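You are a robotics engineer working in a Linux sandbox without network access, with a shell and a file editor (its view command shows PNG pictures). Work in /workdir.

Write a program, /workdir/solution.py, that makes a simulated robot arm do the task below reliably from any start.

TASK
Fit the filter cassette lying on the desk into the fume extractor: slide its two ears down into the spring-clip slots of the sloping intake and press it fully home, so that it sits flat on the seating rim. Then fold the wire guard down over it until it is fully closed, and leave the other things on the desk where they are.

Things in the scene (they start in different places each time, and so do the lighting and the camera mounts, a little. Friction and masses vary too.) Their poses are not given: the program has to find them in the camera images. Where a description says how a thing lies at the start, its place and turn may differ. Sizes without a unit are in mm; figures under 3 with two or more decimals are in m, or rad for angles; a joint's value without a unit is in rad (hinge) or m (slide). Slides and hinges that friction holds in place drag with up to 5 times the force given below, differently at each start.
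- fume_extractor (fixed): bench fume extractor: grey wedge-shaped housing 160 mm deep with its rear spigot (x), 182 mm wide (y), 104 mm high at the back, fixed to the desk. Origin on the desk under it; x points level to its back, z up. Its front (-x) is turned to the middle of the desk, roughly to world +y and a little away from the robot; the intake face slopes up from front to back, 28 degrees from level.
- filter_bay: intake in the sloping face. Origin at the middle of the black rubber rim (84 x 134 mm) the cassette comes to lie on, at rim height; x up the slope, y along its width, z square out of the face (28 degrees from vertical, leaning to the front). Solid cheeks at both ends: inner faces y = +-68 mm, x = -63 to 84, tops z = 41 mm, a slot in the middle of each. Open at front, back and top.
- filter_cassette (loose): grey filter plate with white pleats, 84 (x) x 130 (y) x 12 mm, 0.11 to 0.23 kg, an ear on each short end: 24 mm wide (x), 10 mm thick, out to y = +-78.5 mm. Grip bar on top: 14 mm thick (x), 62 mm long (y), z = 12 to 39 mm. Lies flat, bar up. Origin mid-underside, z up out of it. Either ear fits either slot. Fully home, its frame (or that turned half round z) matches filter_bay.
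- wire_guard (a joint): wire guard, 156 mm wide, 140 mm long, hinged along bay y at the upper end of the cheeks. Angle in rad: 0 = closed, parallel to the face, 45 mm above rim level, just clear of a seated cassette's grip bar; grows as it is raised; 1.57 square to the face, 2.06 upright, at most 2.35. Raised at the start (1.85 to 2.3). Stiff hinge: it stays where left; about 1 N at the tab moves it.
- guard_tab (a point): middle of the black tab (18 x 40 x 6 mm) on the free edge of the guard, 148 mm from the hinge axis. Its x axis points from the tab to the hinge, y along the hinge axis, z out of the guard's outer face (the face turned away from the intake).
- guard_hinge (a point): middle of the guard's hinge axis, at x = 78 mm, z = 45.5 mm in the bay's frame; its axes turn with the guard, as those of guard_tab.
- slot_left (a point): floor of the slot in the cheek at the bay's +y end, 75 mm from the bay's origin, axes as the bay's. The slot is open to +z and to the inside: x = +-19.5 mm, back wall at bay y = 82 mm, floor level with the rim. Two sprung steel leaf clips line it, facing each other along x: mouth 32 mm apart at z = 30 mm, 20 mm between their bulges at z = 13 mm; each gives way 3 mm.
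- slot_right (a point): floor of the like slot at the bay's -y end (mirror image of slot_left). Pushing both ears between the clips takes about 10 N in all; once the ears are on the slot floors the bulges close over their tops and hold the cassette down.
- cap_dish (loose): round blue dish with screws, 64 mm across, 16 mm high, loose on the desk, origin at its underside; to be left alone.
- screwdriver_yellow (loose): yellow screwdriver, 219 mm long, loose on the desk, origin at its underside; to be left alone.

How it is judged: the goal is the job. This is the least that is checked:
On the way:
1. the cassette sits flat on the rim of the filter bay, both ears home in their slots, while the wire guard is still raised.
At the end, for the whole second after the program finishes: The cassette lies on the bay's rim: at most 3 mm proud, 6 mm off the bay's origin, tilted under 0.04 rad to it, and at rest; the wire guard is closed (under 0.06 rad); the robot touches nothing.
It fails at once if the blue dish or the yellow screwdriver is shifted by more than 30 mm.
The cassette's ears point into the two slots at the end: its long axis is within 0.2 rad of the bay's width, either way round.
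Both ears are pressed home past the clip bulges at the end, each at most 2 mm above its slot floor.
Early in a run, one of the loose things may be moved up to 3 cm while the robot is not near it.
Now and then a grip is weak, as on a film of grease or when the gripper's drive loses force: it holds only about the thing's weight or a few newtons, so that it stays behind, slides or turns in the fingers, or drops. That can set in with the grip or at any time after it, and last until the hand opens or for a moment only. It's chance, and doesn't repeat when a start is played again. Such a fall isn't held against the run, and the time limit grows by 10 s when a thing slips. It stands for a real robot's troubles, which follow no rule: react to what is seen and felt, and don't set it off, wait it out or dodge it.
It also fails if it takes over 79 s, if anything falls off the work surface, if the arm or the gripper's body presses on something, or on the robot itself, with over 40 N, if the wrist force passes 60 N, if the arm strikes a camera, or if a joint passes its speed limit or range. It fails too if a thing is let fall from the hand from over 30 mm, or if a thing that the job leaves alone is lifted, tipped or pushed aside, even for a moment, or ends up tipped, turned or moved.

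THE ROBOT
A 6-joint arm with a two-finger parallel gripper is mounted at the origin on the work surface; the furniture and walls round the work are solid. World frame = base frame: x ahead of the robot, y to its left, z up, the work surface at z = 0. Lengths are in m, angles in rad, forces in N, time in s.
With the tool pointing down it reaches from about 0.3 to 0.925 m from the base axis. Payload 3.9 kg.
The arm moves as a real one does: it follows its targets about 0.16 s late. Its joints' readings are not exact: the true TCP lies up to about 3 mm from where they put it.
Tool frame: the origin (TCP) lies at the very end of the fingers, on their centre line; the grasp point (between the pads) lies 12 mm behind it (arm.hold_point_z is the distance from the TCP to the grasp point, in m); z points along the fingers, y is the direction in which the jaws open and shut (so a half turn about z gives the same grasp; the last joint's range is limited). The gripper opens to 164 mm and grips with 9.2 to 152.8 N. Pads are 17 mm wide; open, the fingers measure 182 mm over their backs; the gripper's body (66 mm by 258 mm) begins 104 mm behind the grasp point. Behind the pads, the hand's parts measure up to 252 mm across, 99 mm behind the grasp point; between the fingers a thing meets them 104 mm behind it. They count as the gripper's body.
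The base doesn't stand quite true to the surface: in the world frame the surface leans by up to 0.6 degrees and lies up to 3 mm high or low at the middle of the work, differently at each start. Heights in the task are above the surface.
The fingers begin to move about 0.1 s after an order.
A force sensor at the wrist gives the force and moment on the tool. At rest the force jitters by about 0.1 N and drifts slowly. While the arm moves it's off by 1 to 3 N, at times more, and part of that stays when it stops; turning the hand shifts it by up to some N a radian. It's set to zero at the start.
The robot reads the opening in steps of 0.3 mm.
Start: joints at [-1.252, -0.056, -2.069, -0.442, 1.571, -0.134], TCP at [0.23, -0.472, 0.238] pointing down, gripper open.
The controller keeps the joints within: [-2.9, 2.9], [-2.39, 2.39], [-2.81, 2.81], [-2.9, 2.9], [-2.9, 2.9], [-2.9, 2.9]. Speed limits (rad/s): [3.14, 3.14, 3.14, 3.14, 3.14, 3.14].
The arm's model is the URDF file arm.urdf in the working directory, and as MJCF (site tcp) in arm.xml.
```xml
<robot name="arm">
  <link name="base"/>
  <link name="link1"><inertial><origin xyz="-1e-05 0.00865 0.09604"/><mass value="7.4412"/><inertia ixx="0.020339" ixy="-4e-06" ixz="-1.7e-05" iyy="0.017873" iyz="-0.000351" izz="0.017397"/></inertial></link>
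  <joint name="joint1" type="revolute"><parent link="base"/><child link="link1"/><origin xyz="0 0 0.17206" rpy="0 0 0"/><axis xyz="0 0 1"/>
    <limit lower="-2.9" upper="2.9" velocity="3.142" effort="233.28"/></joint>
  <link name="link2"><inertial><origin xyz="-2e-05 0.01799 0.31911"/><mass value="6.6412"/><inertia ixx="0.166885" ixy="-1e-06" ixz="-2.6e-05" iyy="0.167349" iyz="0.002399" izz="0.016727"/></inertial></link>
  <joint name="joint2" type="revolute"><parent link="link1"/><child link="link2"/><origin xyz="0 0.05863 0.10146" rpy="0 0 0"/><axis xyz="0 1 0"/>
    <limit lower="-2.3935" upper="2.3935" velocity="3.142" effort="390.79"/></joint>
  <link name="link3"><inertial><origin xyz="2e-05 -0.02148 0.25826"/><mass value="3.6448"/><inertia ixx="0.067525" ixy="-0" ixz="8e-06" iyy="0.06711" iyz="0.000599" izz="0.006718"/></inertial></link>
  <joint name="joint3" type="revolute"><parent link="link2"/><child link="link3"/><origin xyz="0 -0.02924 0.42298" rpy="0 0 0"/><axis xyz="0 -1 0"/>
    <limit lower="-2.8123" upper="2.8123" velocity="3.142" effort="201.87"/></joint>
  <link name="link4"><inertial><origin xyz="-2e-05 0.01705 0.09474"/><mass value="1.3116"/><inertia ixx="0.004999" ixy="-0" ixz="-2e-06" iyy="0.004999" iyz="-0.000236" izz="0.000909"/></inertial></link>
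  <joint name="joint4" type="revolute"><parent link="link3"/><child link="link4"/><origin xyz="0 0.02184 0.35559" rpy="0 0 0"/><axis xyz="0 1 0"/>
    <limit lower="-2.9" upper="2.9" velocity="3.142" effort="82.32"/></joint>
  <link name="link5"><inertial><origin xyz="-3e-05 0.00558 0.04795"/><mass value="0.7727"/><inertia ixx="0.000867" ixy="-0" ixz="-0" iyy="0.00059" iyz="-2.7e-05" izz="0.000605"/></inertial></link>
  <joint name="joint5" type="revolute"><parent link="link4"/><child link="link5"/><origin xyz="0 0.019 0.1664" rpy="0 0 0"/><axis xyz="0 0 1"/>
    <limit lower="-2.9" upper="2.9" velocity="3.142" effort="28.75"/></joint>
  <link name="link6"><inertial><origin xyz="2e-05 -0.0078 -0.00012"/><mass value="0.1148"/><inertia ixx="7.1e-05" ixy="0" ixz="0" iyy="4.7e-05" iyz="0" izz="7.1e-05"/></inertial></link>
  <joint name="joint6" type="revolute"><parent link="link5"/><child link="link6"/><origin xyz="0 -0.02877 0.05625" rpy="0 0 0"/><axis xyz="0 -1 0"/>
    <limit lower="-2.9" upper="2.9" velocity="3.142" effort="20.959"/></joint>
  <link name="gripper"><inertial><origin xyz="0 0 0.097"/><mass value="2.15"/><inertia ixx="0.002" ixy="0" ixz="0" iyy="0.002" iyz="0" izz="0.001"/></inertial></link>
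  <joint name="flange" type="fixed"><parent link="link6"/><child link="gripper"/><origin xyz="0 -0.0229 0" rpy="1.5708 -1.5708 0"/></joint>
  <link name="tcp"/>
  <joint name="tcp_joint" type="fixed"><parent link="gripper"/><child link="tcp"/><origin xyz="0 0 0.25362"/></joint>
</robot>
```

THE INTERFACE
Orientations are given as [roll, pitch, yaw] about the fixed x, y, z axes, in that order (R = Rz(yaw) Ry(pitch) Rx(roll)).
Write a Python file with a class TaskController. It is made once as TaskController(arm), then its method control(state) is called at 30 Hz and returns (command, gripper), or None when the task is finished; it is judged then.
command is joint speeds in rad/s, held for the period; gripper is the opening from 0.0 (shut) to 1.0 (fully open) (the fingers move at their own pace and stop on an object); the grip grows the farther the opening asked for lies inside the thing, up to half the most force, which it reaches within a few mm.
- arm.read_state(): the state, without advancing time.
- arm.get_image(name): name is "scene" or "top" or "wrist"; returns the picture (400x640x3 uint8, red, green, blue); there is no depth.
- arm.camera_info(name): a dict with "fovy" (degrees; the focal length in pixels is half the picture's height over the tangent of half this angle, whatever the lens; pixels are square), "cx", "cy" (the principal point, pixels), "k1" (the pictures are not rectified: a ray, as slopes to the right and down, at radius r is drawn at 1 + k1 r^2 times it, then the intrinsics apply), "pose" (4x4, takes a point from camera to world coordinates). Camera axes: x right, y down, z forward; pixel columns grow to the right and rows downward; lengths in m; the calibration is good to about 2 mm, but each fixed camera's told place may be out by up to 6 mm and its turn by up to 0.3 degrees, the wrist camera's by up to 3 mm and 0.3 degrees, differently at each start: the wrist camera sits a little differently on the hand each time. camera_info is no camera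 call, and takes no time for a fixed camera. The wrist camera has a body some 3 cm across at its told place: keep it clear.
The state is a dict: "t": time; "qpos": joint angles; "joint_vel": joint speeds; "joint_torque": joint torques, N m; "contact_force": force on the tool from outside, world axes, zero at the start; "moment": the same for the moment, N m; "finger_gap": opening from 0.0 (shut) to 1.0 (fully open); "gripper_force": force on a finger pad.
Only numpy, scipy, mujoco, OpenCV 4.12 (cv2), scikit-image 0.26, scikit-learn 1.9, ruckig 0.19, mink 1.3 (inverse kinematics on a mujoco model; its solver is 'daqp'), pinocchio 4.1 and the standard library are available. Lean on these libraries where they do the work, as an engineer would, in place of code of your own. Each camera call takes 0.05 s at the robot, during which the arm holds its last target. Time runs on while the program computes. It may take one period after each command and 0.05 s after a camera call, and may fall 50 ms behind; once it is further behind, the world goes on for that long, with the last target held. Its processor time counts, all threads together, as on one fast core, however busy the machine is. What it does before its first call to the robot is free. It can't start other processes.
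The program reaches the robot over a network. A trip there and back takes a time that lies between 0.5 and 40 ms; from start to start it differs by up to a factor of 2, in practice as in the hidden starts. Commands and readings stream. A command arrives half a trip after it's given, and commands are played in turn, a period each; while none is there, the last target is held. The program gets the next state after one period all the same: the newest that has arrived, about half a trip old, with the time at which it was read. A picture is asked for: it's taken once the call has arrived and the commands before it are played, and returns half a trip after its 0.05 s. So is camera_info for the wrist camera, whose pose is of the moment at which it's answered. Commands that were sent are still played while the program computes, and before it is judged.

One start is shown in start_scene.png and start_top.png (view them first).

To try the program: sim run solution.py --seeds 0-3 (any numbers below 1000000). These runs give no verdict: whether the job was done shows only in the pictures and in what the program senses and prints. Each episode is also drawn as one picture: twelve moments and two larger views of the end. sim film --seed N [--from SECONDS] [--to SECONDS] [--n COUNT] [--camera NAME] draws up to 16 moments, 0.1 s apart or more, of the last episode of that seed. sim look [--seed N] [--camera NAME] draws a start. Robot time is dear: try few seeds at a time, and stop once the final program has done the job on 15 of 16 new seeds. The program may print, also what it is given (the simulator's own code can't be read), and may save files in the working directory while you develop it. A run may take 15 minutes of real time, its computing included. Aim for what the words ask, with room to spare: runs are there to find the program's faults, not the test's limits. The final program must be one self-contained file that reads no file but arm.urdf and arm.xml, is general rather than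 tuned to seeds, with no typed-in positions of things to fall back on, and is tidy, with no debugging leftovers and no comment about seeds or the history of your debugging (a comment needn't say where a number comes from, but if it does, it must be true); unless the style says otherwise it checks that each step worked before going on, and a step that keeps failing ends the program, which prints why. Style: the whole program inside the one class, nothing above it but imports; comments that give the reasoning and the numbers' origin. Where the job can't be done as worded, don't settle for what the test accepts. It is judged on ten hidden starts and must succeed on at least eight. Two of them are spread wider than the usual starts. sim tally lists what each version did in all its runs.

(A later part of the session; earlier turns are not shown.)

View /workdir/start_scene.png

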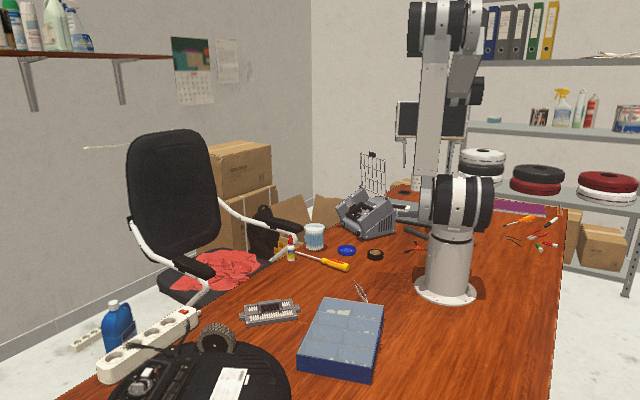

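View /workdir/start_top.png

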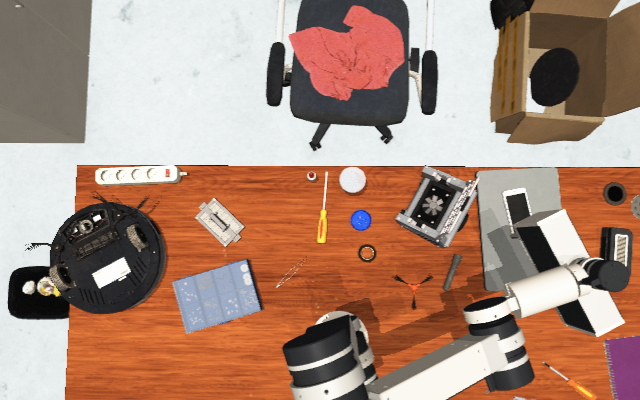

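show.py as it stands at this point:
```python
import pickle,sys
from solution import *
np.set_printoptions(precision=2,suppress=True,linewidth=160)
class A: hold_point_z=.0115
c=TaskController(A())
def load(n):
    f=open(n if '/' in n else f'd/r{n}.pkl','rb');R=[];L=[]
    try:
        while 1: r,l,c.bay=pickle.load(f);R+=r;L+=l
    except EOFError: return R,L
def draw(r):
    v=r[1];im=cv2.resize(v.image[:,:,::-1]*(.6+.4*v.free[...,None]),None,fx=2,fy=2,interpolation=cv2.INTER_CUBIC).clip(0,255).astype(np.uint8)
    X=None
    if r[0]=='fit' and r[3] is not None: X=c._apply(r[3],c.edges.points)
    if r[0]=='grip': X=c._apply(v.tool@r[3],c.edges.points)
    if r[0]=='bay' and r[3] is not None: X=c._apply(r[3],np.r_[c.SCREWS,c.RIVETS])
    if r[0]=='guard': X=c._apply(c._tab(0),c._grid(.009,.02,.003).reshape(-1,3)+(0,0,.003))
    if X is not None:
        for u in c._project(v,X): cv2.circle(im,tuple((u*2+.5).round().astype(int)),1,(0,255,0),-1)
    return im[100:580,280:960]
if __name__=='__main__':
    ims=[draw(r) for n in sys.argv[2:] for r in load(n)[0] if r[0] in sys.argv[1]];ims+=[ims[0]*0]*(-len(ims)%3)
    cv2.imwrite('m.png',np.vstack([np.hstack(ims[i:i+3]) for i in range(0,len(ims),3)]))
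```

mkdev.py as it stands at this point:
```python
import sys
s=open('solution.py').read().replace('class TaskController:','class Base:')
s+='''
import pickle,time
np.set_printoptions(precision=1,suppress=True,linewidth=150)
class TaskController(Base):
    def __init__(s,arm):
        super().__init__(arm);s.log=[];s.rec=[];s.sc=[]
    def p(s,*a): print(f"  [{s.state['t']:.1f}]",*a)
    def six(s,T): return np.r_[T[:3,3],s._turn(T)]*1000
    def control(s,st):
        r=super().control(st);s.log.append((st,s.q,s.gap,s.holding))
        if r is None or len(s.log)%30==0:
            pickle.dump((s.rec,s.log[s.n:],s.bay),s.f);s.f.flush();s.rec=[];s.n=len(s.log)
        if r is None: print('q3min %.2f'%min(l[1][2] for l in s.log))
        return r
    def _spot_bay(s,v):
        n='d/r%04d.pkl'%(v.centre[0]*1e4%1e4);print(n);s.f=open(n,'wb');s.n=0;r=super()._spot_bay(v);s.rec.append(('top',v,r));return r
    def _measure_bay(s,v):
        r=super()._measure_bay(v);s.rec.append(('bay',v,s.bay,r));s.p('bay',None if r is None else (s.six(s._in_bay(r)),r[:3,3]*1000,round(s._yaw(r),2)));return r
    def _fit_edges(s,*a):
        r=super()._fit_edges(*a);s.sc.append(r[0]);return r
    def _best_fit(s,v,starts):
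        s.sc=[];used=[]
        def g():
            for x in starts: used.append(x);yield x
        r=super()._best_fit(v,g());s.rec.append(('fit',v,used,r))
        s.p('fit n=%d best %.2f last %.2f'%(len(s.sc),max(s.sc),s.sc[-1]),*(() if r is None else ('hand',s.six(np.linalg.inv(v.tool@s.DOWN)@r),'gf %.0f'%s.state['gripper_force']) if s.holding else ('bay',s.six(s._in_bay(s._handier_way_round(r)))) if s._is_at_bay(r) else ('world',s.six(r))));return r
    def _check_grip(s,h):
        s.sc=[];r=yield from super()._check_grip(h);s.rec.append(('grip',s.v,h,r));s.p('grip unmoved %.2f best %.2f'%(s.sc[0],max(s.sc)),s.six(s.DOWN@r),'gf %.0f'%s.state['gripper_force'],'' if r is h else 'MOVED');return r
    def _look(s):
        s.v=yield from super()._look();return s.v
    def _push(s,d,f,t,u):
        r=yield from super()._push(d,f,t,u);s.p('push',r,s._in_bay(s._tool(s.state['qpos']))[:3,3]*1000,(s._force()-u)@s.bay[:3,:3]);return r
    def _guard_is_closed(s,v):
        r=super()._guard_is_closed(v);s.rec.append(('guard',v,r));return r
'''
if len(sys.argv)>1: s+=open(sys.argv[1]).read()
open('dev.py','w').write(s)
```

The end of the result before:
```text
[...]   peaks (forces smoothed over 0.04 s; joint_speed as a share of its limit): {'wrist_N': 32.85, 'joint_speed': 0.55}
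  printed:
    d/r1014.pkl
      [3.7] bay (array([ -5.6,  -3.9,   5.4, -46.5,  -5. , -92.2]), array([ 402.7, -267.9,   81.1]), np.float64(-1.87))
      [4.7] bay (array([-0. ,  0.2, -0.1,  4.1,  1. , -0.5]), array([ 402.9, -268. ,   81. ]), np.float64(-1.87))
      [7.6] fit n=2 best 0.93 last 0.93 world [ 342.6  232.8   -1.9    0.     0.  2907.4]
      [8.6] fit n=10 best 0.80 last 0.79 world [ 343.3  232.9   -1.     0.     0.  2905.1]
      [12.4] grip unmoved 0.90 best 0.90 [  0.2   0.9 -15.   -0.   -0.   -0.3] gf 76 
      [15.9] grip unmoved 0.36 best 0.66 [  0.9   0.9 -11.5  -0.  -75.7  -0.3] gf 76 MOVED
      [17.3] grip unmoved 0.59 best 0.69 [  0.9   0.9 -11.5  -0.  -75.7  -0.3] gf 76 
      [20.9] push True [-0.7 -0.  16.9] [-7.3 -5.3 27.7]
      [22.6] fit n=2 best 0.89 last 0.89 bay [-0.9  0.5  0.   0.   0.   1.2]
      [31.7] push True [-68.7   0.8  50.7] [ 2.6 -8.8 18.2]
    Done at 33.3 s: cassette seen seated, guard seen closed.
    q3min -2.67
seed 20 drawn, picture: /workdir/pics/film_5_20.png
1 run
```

```bash
cd /workdir; sed -i 's/v.centre\[0\]\*1e4%1e4/v.pose[0,3]*1e7%1e4/' mkdev.py; python3 show.py bay,fit,grip,guard 1014; python3 - <<'E'
from show import *
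R,L=load('1014')
for st,q,g,h in L[::2]:
    if 19.2<st['t']<21 or 31.0<st['t']<31.8 or (27<st['t']<31 and round(st['t']*15)%5==0): print(round(st['t'],2),c._in_bay(c._tool(q))[:3,3]*1e3,c._in_bay(c._tool(st['qpos']))[:3,3]*1e3,st['contact_force']@c.bay[:3,:3],st['moment']@c.bay[:3,:3])
cv2.imwrite('m2.png',np.vstack([cv2.resize(r[1].image[150:290,140:440,::-1],None,fx=4,fy=4,interpolation=cv2.INTER_CUBIC) for r in R if r[0]=='grip']).clip(0,255).astype(np.uint8))
for r in R:
    if r[0]=='grip': T=np.linalg.inv(r[1].tool)@r[1].pose;print(T[:3,3]*1e3,c._turn(T)*1e3)
E
```

View /workdir/m.png

View /workdir/m2.png

View /workdir/pics/film_5_20.png

```text
19.21 [ 0.01 -0.88 35.9 ] [ 0.32 -0.36 39.84] [ 0.62  0.5  -1.87] [-0.02  1.15 -0.02]
19.27 [ 0.01 -0.88 34.74] [ 0.32 -0.34 38.7 ] [ 0.85  0.6  -1.75] [-0.03  1.16 -0.02]
19.34 [ 0.01 -0.88 33.58] [ 0.28 -0.34 37.55] [ 1.22  0.22 -1.54] [-0.02  1.17 -0.01]
19.41 [ 0.01 -0.88 32.44] [ 0.25 -0.32 36.38] [ 0.47  0.45 -1.04] [-0.06  1.36 -0.07]
19.48 [ 0.01 -0.88 31.34] [-0.02 -0.29 35.24] [-0.64 -0.02 -0.8 ] [-0.1   1.56 -0.12]
19.54 [ 0.01 -0.88 30.24] [-0.07 -0.32 34.08] [-0.41  0.46 -0.56] [-0.12  1.67 -0.15]
19.61 [ 0.01 -0.88 29.17] [-0.06 -0.26 33.  ] [-0.89  0.3   0.66] [-0.22  1.71 -0.03]
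19.68 [ 0.01 -0.88 28.21] [-0.01 -0.11 32.02] [-0.82 -0.02  3.  ] [-0.28  1.76 -0.06]
19.74 [ 0.01 -0.88 27.3 ] [ 0.09  0.07 31.09] [-1.35  0.15  3.73] [-0.16  1.91 -0.07]
19.81 [ 0.01 -0.88 26.44] [ 0.14  0.12 30.08] [-1.33  0.21  4.85] [-0.07  1.96 -0.06]
19.88 [ 0.01 -0.88 25.61] [ 0.18  0.15 29.14] [-1.17  0.18  5.12] [ 0.    1.92 -0.04]
19.94 [ 0.01 -0.88 24.74] [ 0.18  0.07 28.14] [-1.13  0.82  4.5 ] [ 0.1   1.86 -0.04]
20.01 [ 0.01 -0.88 23.84] [ 0.19 -0.03 27.16] [-0.99  0.8   3.41] [ 0.19  1.77 -0.06]
20.07 [ 0.01 -0.88 22.9 ] [ 0.19 -0.14 26.21] [-0.54  0.77  2.84] [ 0.17  1.74 -0.09]
20.14 [ 0.01 -0.88 21.92] [ 0.17 -0.33 25.15] [-1.15  0.46  1.77] [ 0.1   1.76 -0.1 ]
20.21 [ 0.01 -0.88 20.94] [ 0.13 -0.42 24.19] [-1.49  0.51  2.31] [ 0.02  1.84 -0.11]
20.27 [ 0.01 -0.88 19.99] [ 0.12 -0.47 23.22] [-1.88  0.09  2.51] [-0.02  1.93 -0.1 ]
20.34 [ 0.01 -0.88 19.04] [ 0.13 -0.47 22.25] [-1.93  0.25  2.79] [-0.03  2.03 -0.1 ]
20.41 [ 0.01 -0.88 18.07] [ 0.13 -0.47 21.29] [-2.19 -0.09  2.14] [-0.04  2.12 -0.1 ]
20.48 [-0.   -0.88 17.08] [ 0.13 -0.5  20.33] [-2.84  0.41  1.73] [ 0.07  2.18 -0.09]
20.54 [-0.01 -0.88 16.05] [ 0.12 -0.52 19.33] [-2.65  0.45  0.58] [ 0.12  2.2  -0.09]
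20.61 [-0.08 -0.9  15.33] [-0.08 -0.42 18.47] [-5.06 -2.95 10.57] [-1.49  2.75 -0.21]
20.68 [-0.24 -1.05 15.22] [-0.41 -0.28 17.79] [-8.01 -9.01 24.02] [-3.87  3.31 -0.36]
20.74 [-0.42 -1.27 15.47] [-0.68 -0.19 17.23] [-7.26 -9.06 26.83] [-4.09  3.05 -0.2 ]
20.81 [-0.61 -1.48 15.72] [-0.67  0.02 16.92] [-7.32 -8.82 27.27] [-4.08  2.98 -0.1 ]
20.88 [-0.76 -1.64 15.92] [-0.72  0.04 16.86] [-6.86 -7.53 26.82] [-3.76  2.8  -0.08]
20.94 [-0.83 -1.69 15.98] [-0.71 -0.   16.86] [-6.56 -5.1  25.73] [-3.15  2.73 -0.08]
27.02 [ 14.42   0.01 179.34] [ 52.57   0.45 191.4 ] [ 3.76  0.16 -1.21] [-0.06 -0.51 -0.02]
27.35 [-34.01   0.   142.34] [ -5.69   0.73 167.47] [ 3.49  0.23 -0.95] [-0.08 -0.4   0.01]
27.68 [-58.57   0.01 102.62] [-45.12   0.84 127.03] [ 3.01  0.37 -0.33] [ 0.11 -0.3  -0.11]
28.02 [-66.86   0.01  76.25] [-62.72   0.86  92.8 ] [3.33 1.53 0.1 ] [ 0.04 -0.48 -0.07]
28.35 [-68.83   0.01  65.  ] [-67.85   0.86  71.84] [2.2  2.43 0.05] [ 0.34 -0.02 -0.21]
28.68 [-69.01  -0.    63.37] [-68.74   0.55  64.68] [1.53 1.56 0.24] [ 0.23  0.16 -0.16]
29.02 [-69.01  -0.    61.69] [-68.8    0.52  63.15] [1.41 0.47 0.6 ] [ 0.11  0.23 -0.1 ]
29.35 [-69.01  -0.    60.01] [-68.8    0.49  61.43] [1.28 0.15 0.69] [ 0.02  0.26 -0.05]
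29.68 [-69.01  -0.    58.29] [-68.77   0.53  59.76] [1.3  0.2  0.05] [-0.04  0.25 -0.02]
30.02 [-69.01  -0.    56.62] [-68.68   0.57  58.05] [1.63 0.26 0.89] [-0.04  0.26 -0.02]
30.35 [-69.01  -0.    54.89] [-68.63   0.57  56.35] [1.32 0.26 0.07] [-0.01  0.26 -0.03]
30.68 [-69.01  -0.    53.18] [-68.67   0.55  54.61] [1.39 0.13 0.48] [-0.    0.26 -0.05]
31.02 [-69.01  -0.    51.44] [-68.65   0.57  52.89] [1.27 0.58 0.15] [ 0.01  0.26 -0.05]
31.08 [-69.01  -0.    51.08] [-68.66   0.56  52.54] [1.36 0.44 0.17] [ 0.01  0.28 -0.04]
31.15 [-69.01  -0.    50.73] [-68.67   0.53  52.17] [1.1  0.35 0.29] [ 0.01  0.27 -0.05]
31.22 [-69.01  -0.    50.38] [-68.64   0.58  51.86] [1.16 0.41 0.07] [ 0.02  0.27 -0.04]
31.28 [-69.01  -0.    50.03] [-68.65   0.56  51.48] [1.27 0.41 0.3 ] [ 0.    0.26 -0.06]
31.35 [-69.01  -0.    49.71] [-68.64   0.58  51.16] [1.13 0.34 1.74] [-0.04  0.49 -0.01]
31.42 [-69.01  -0.01  49.67] [-68.68   0.69  50.95] [ 1.65 -3.53  8.58] [-0.93  1.21  0.43]
31.48 [-68.99  -0.11  49.9 ] [-68.71   0.77  50.81] [ 3.11 -7.17 13.74] [-1.83  1.53  0.89]
31.55 [-68.94  -0.26  50.28] [-68.73   0.81  50.73] [ 3.7  -8.76 16.2 ] [-2.27  1.69  1.12]
31.62 [-68.88  -0.43  50.69] [-68.73   0.81  50.73] [ 3.92 -8.54 16.59] [-2.22  1.65  1.09]
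31.68 [-68.8   -0.5   50.99] [-68.71   0.8   50.74] [ 3.56 -8.58 15.89] [-2.2   1.66  1.08]
31.75 [-67.68  -0.45  53.07] [-68.68   0.7   50.86] [ 1.98 -4.54 10.24] [-1.22  1.35  0.57]
[  81.42   21.43 -233.86] [-183.25 -183.24 1562.51]
[  81.03   21.74 -234.36] [-184.77 -182.44 1563.24]
[  81.06   21.76 -234.32] [-185.32 -182.72 1563.12]
```

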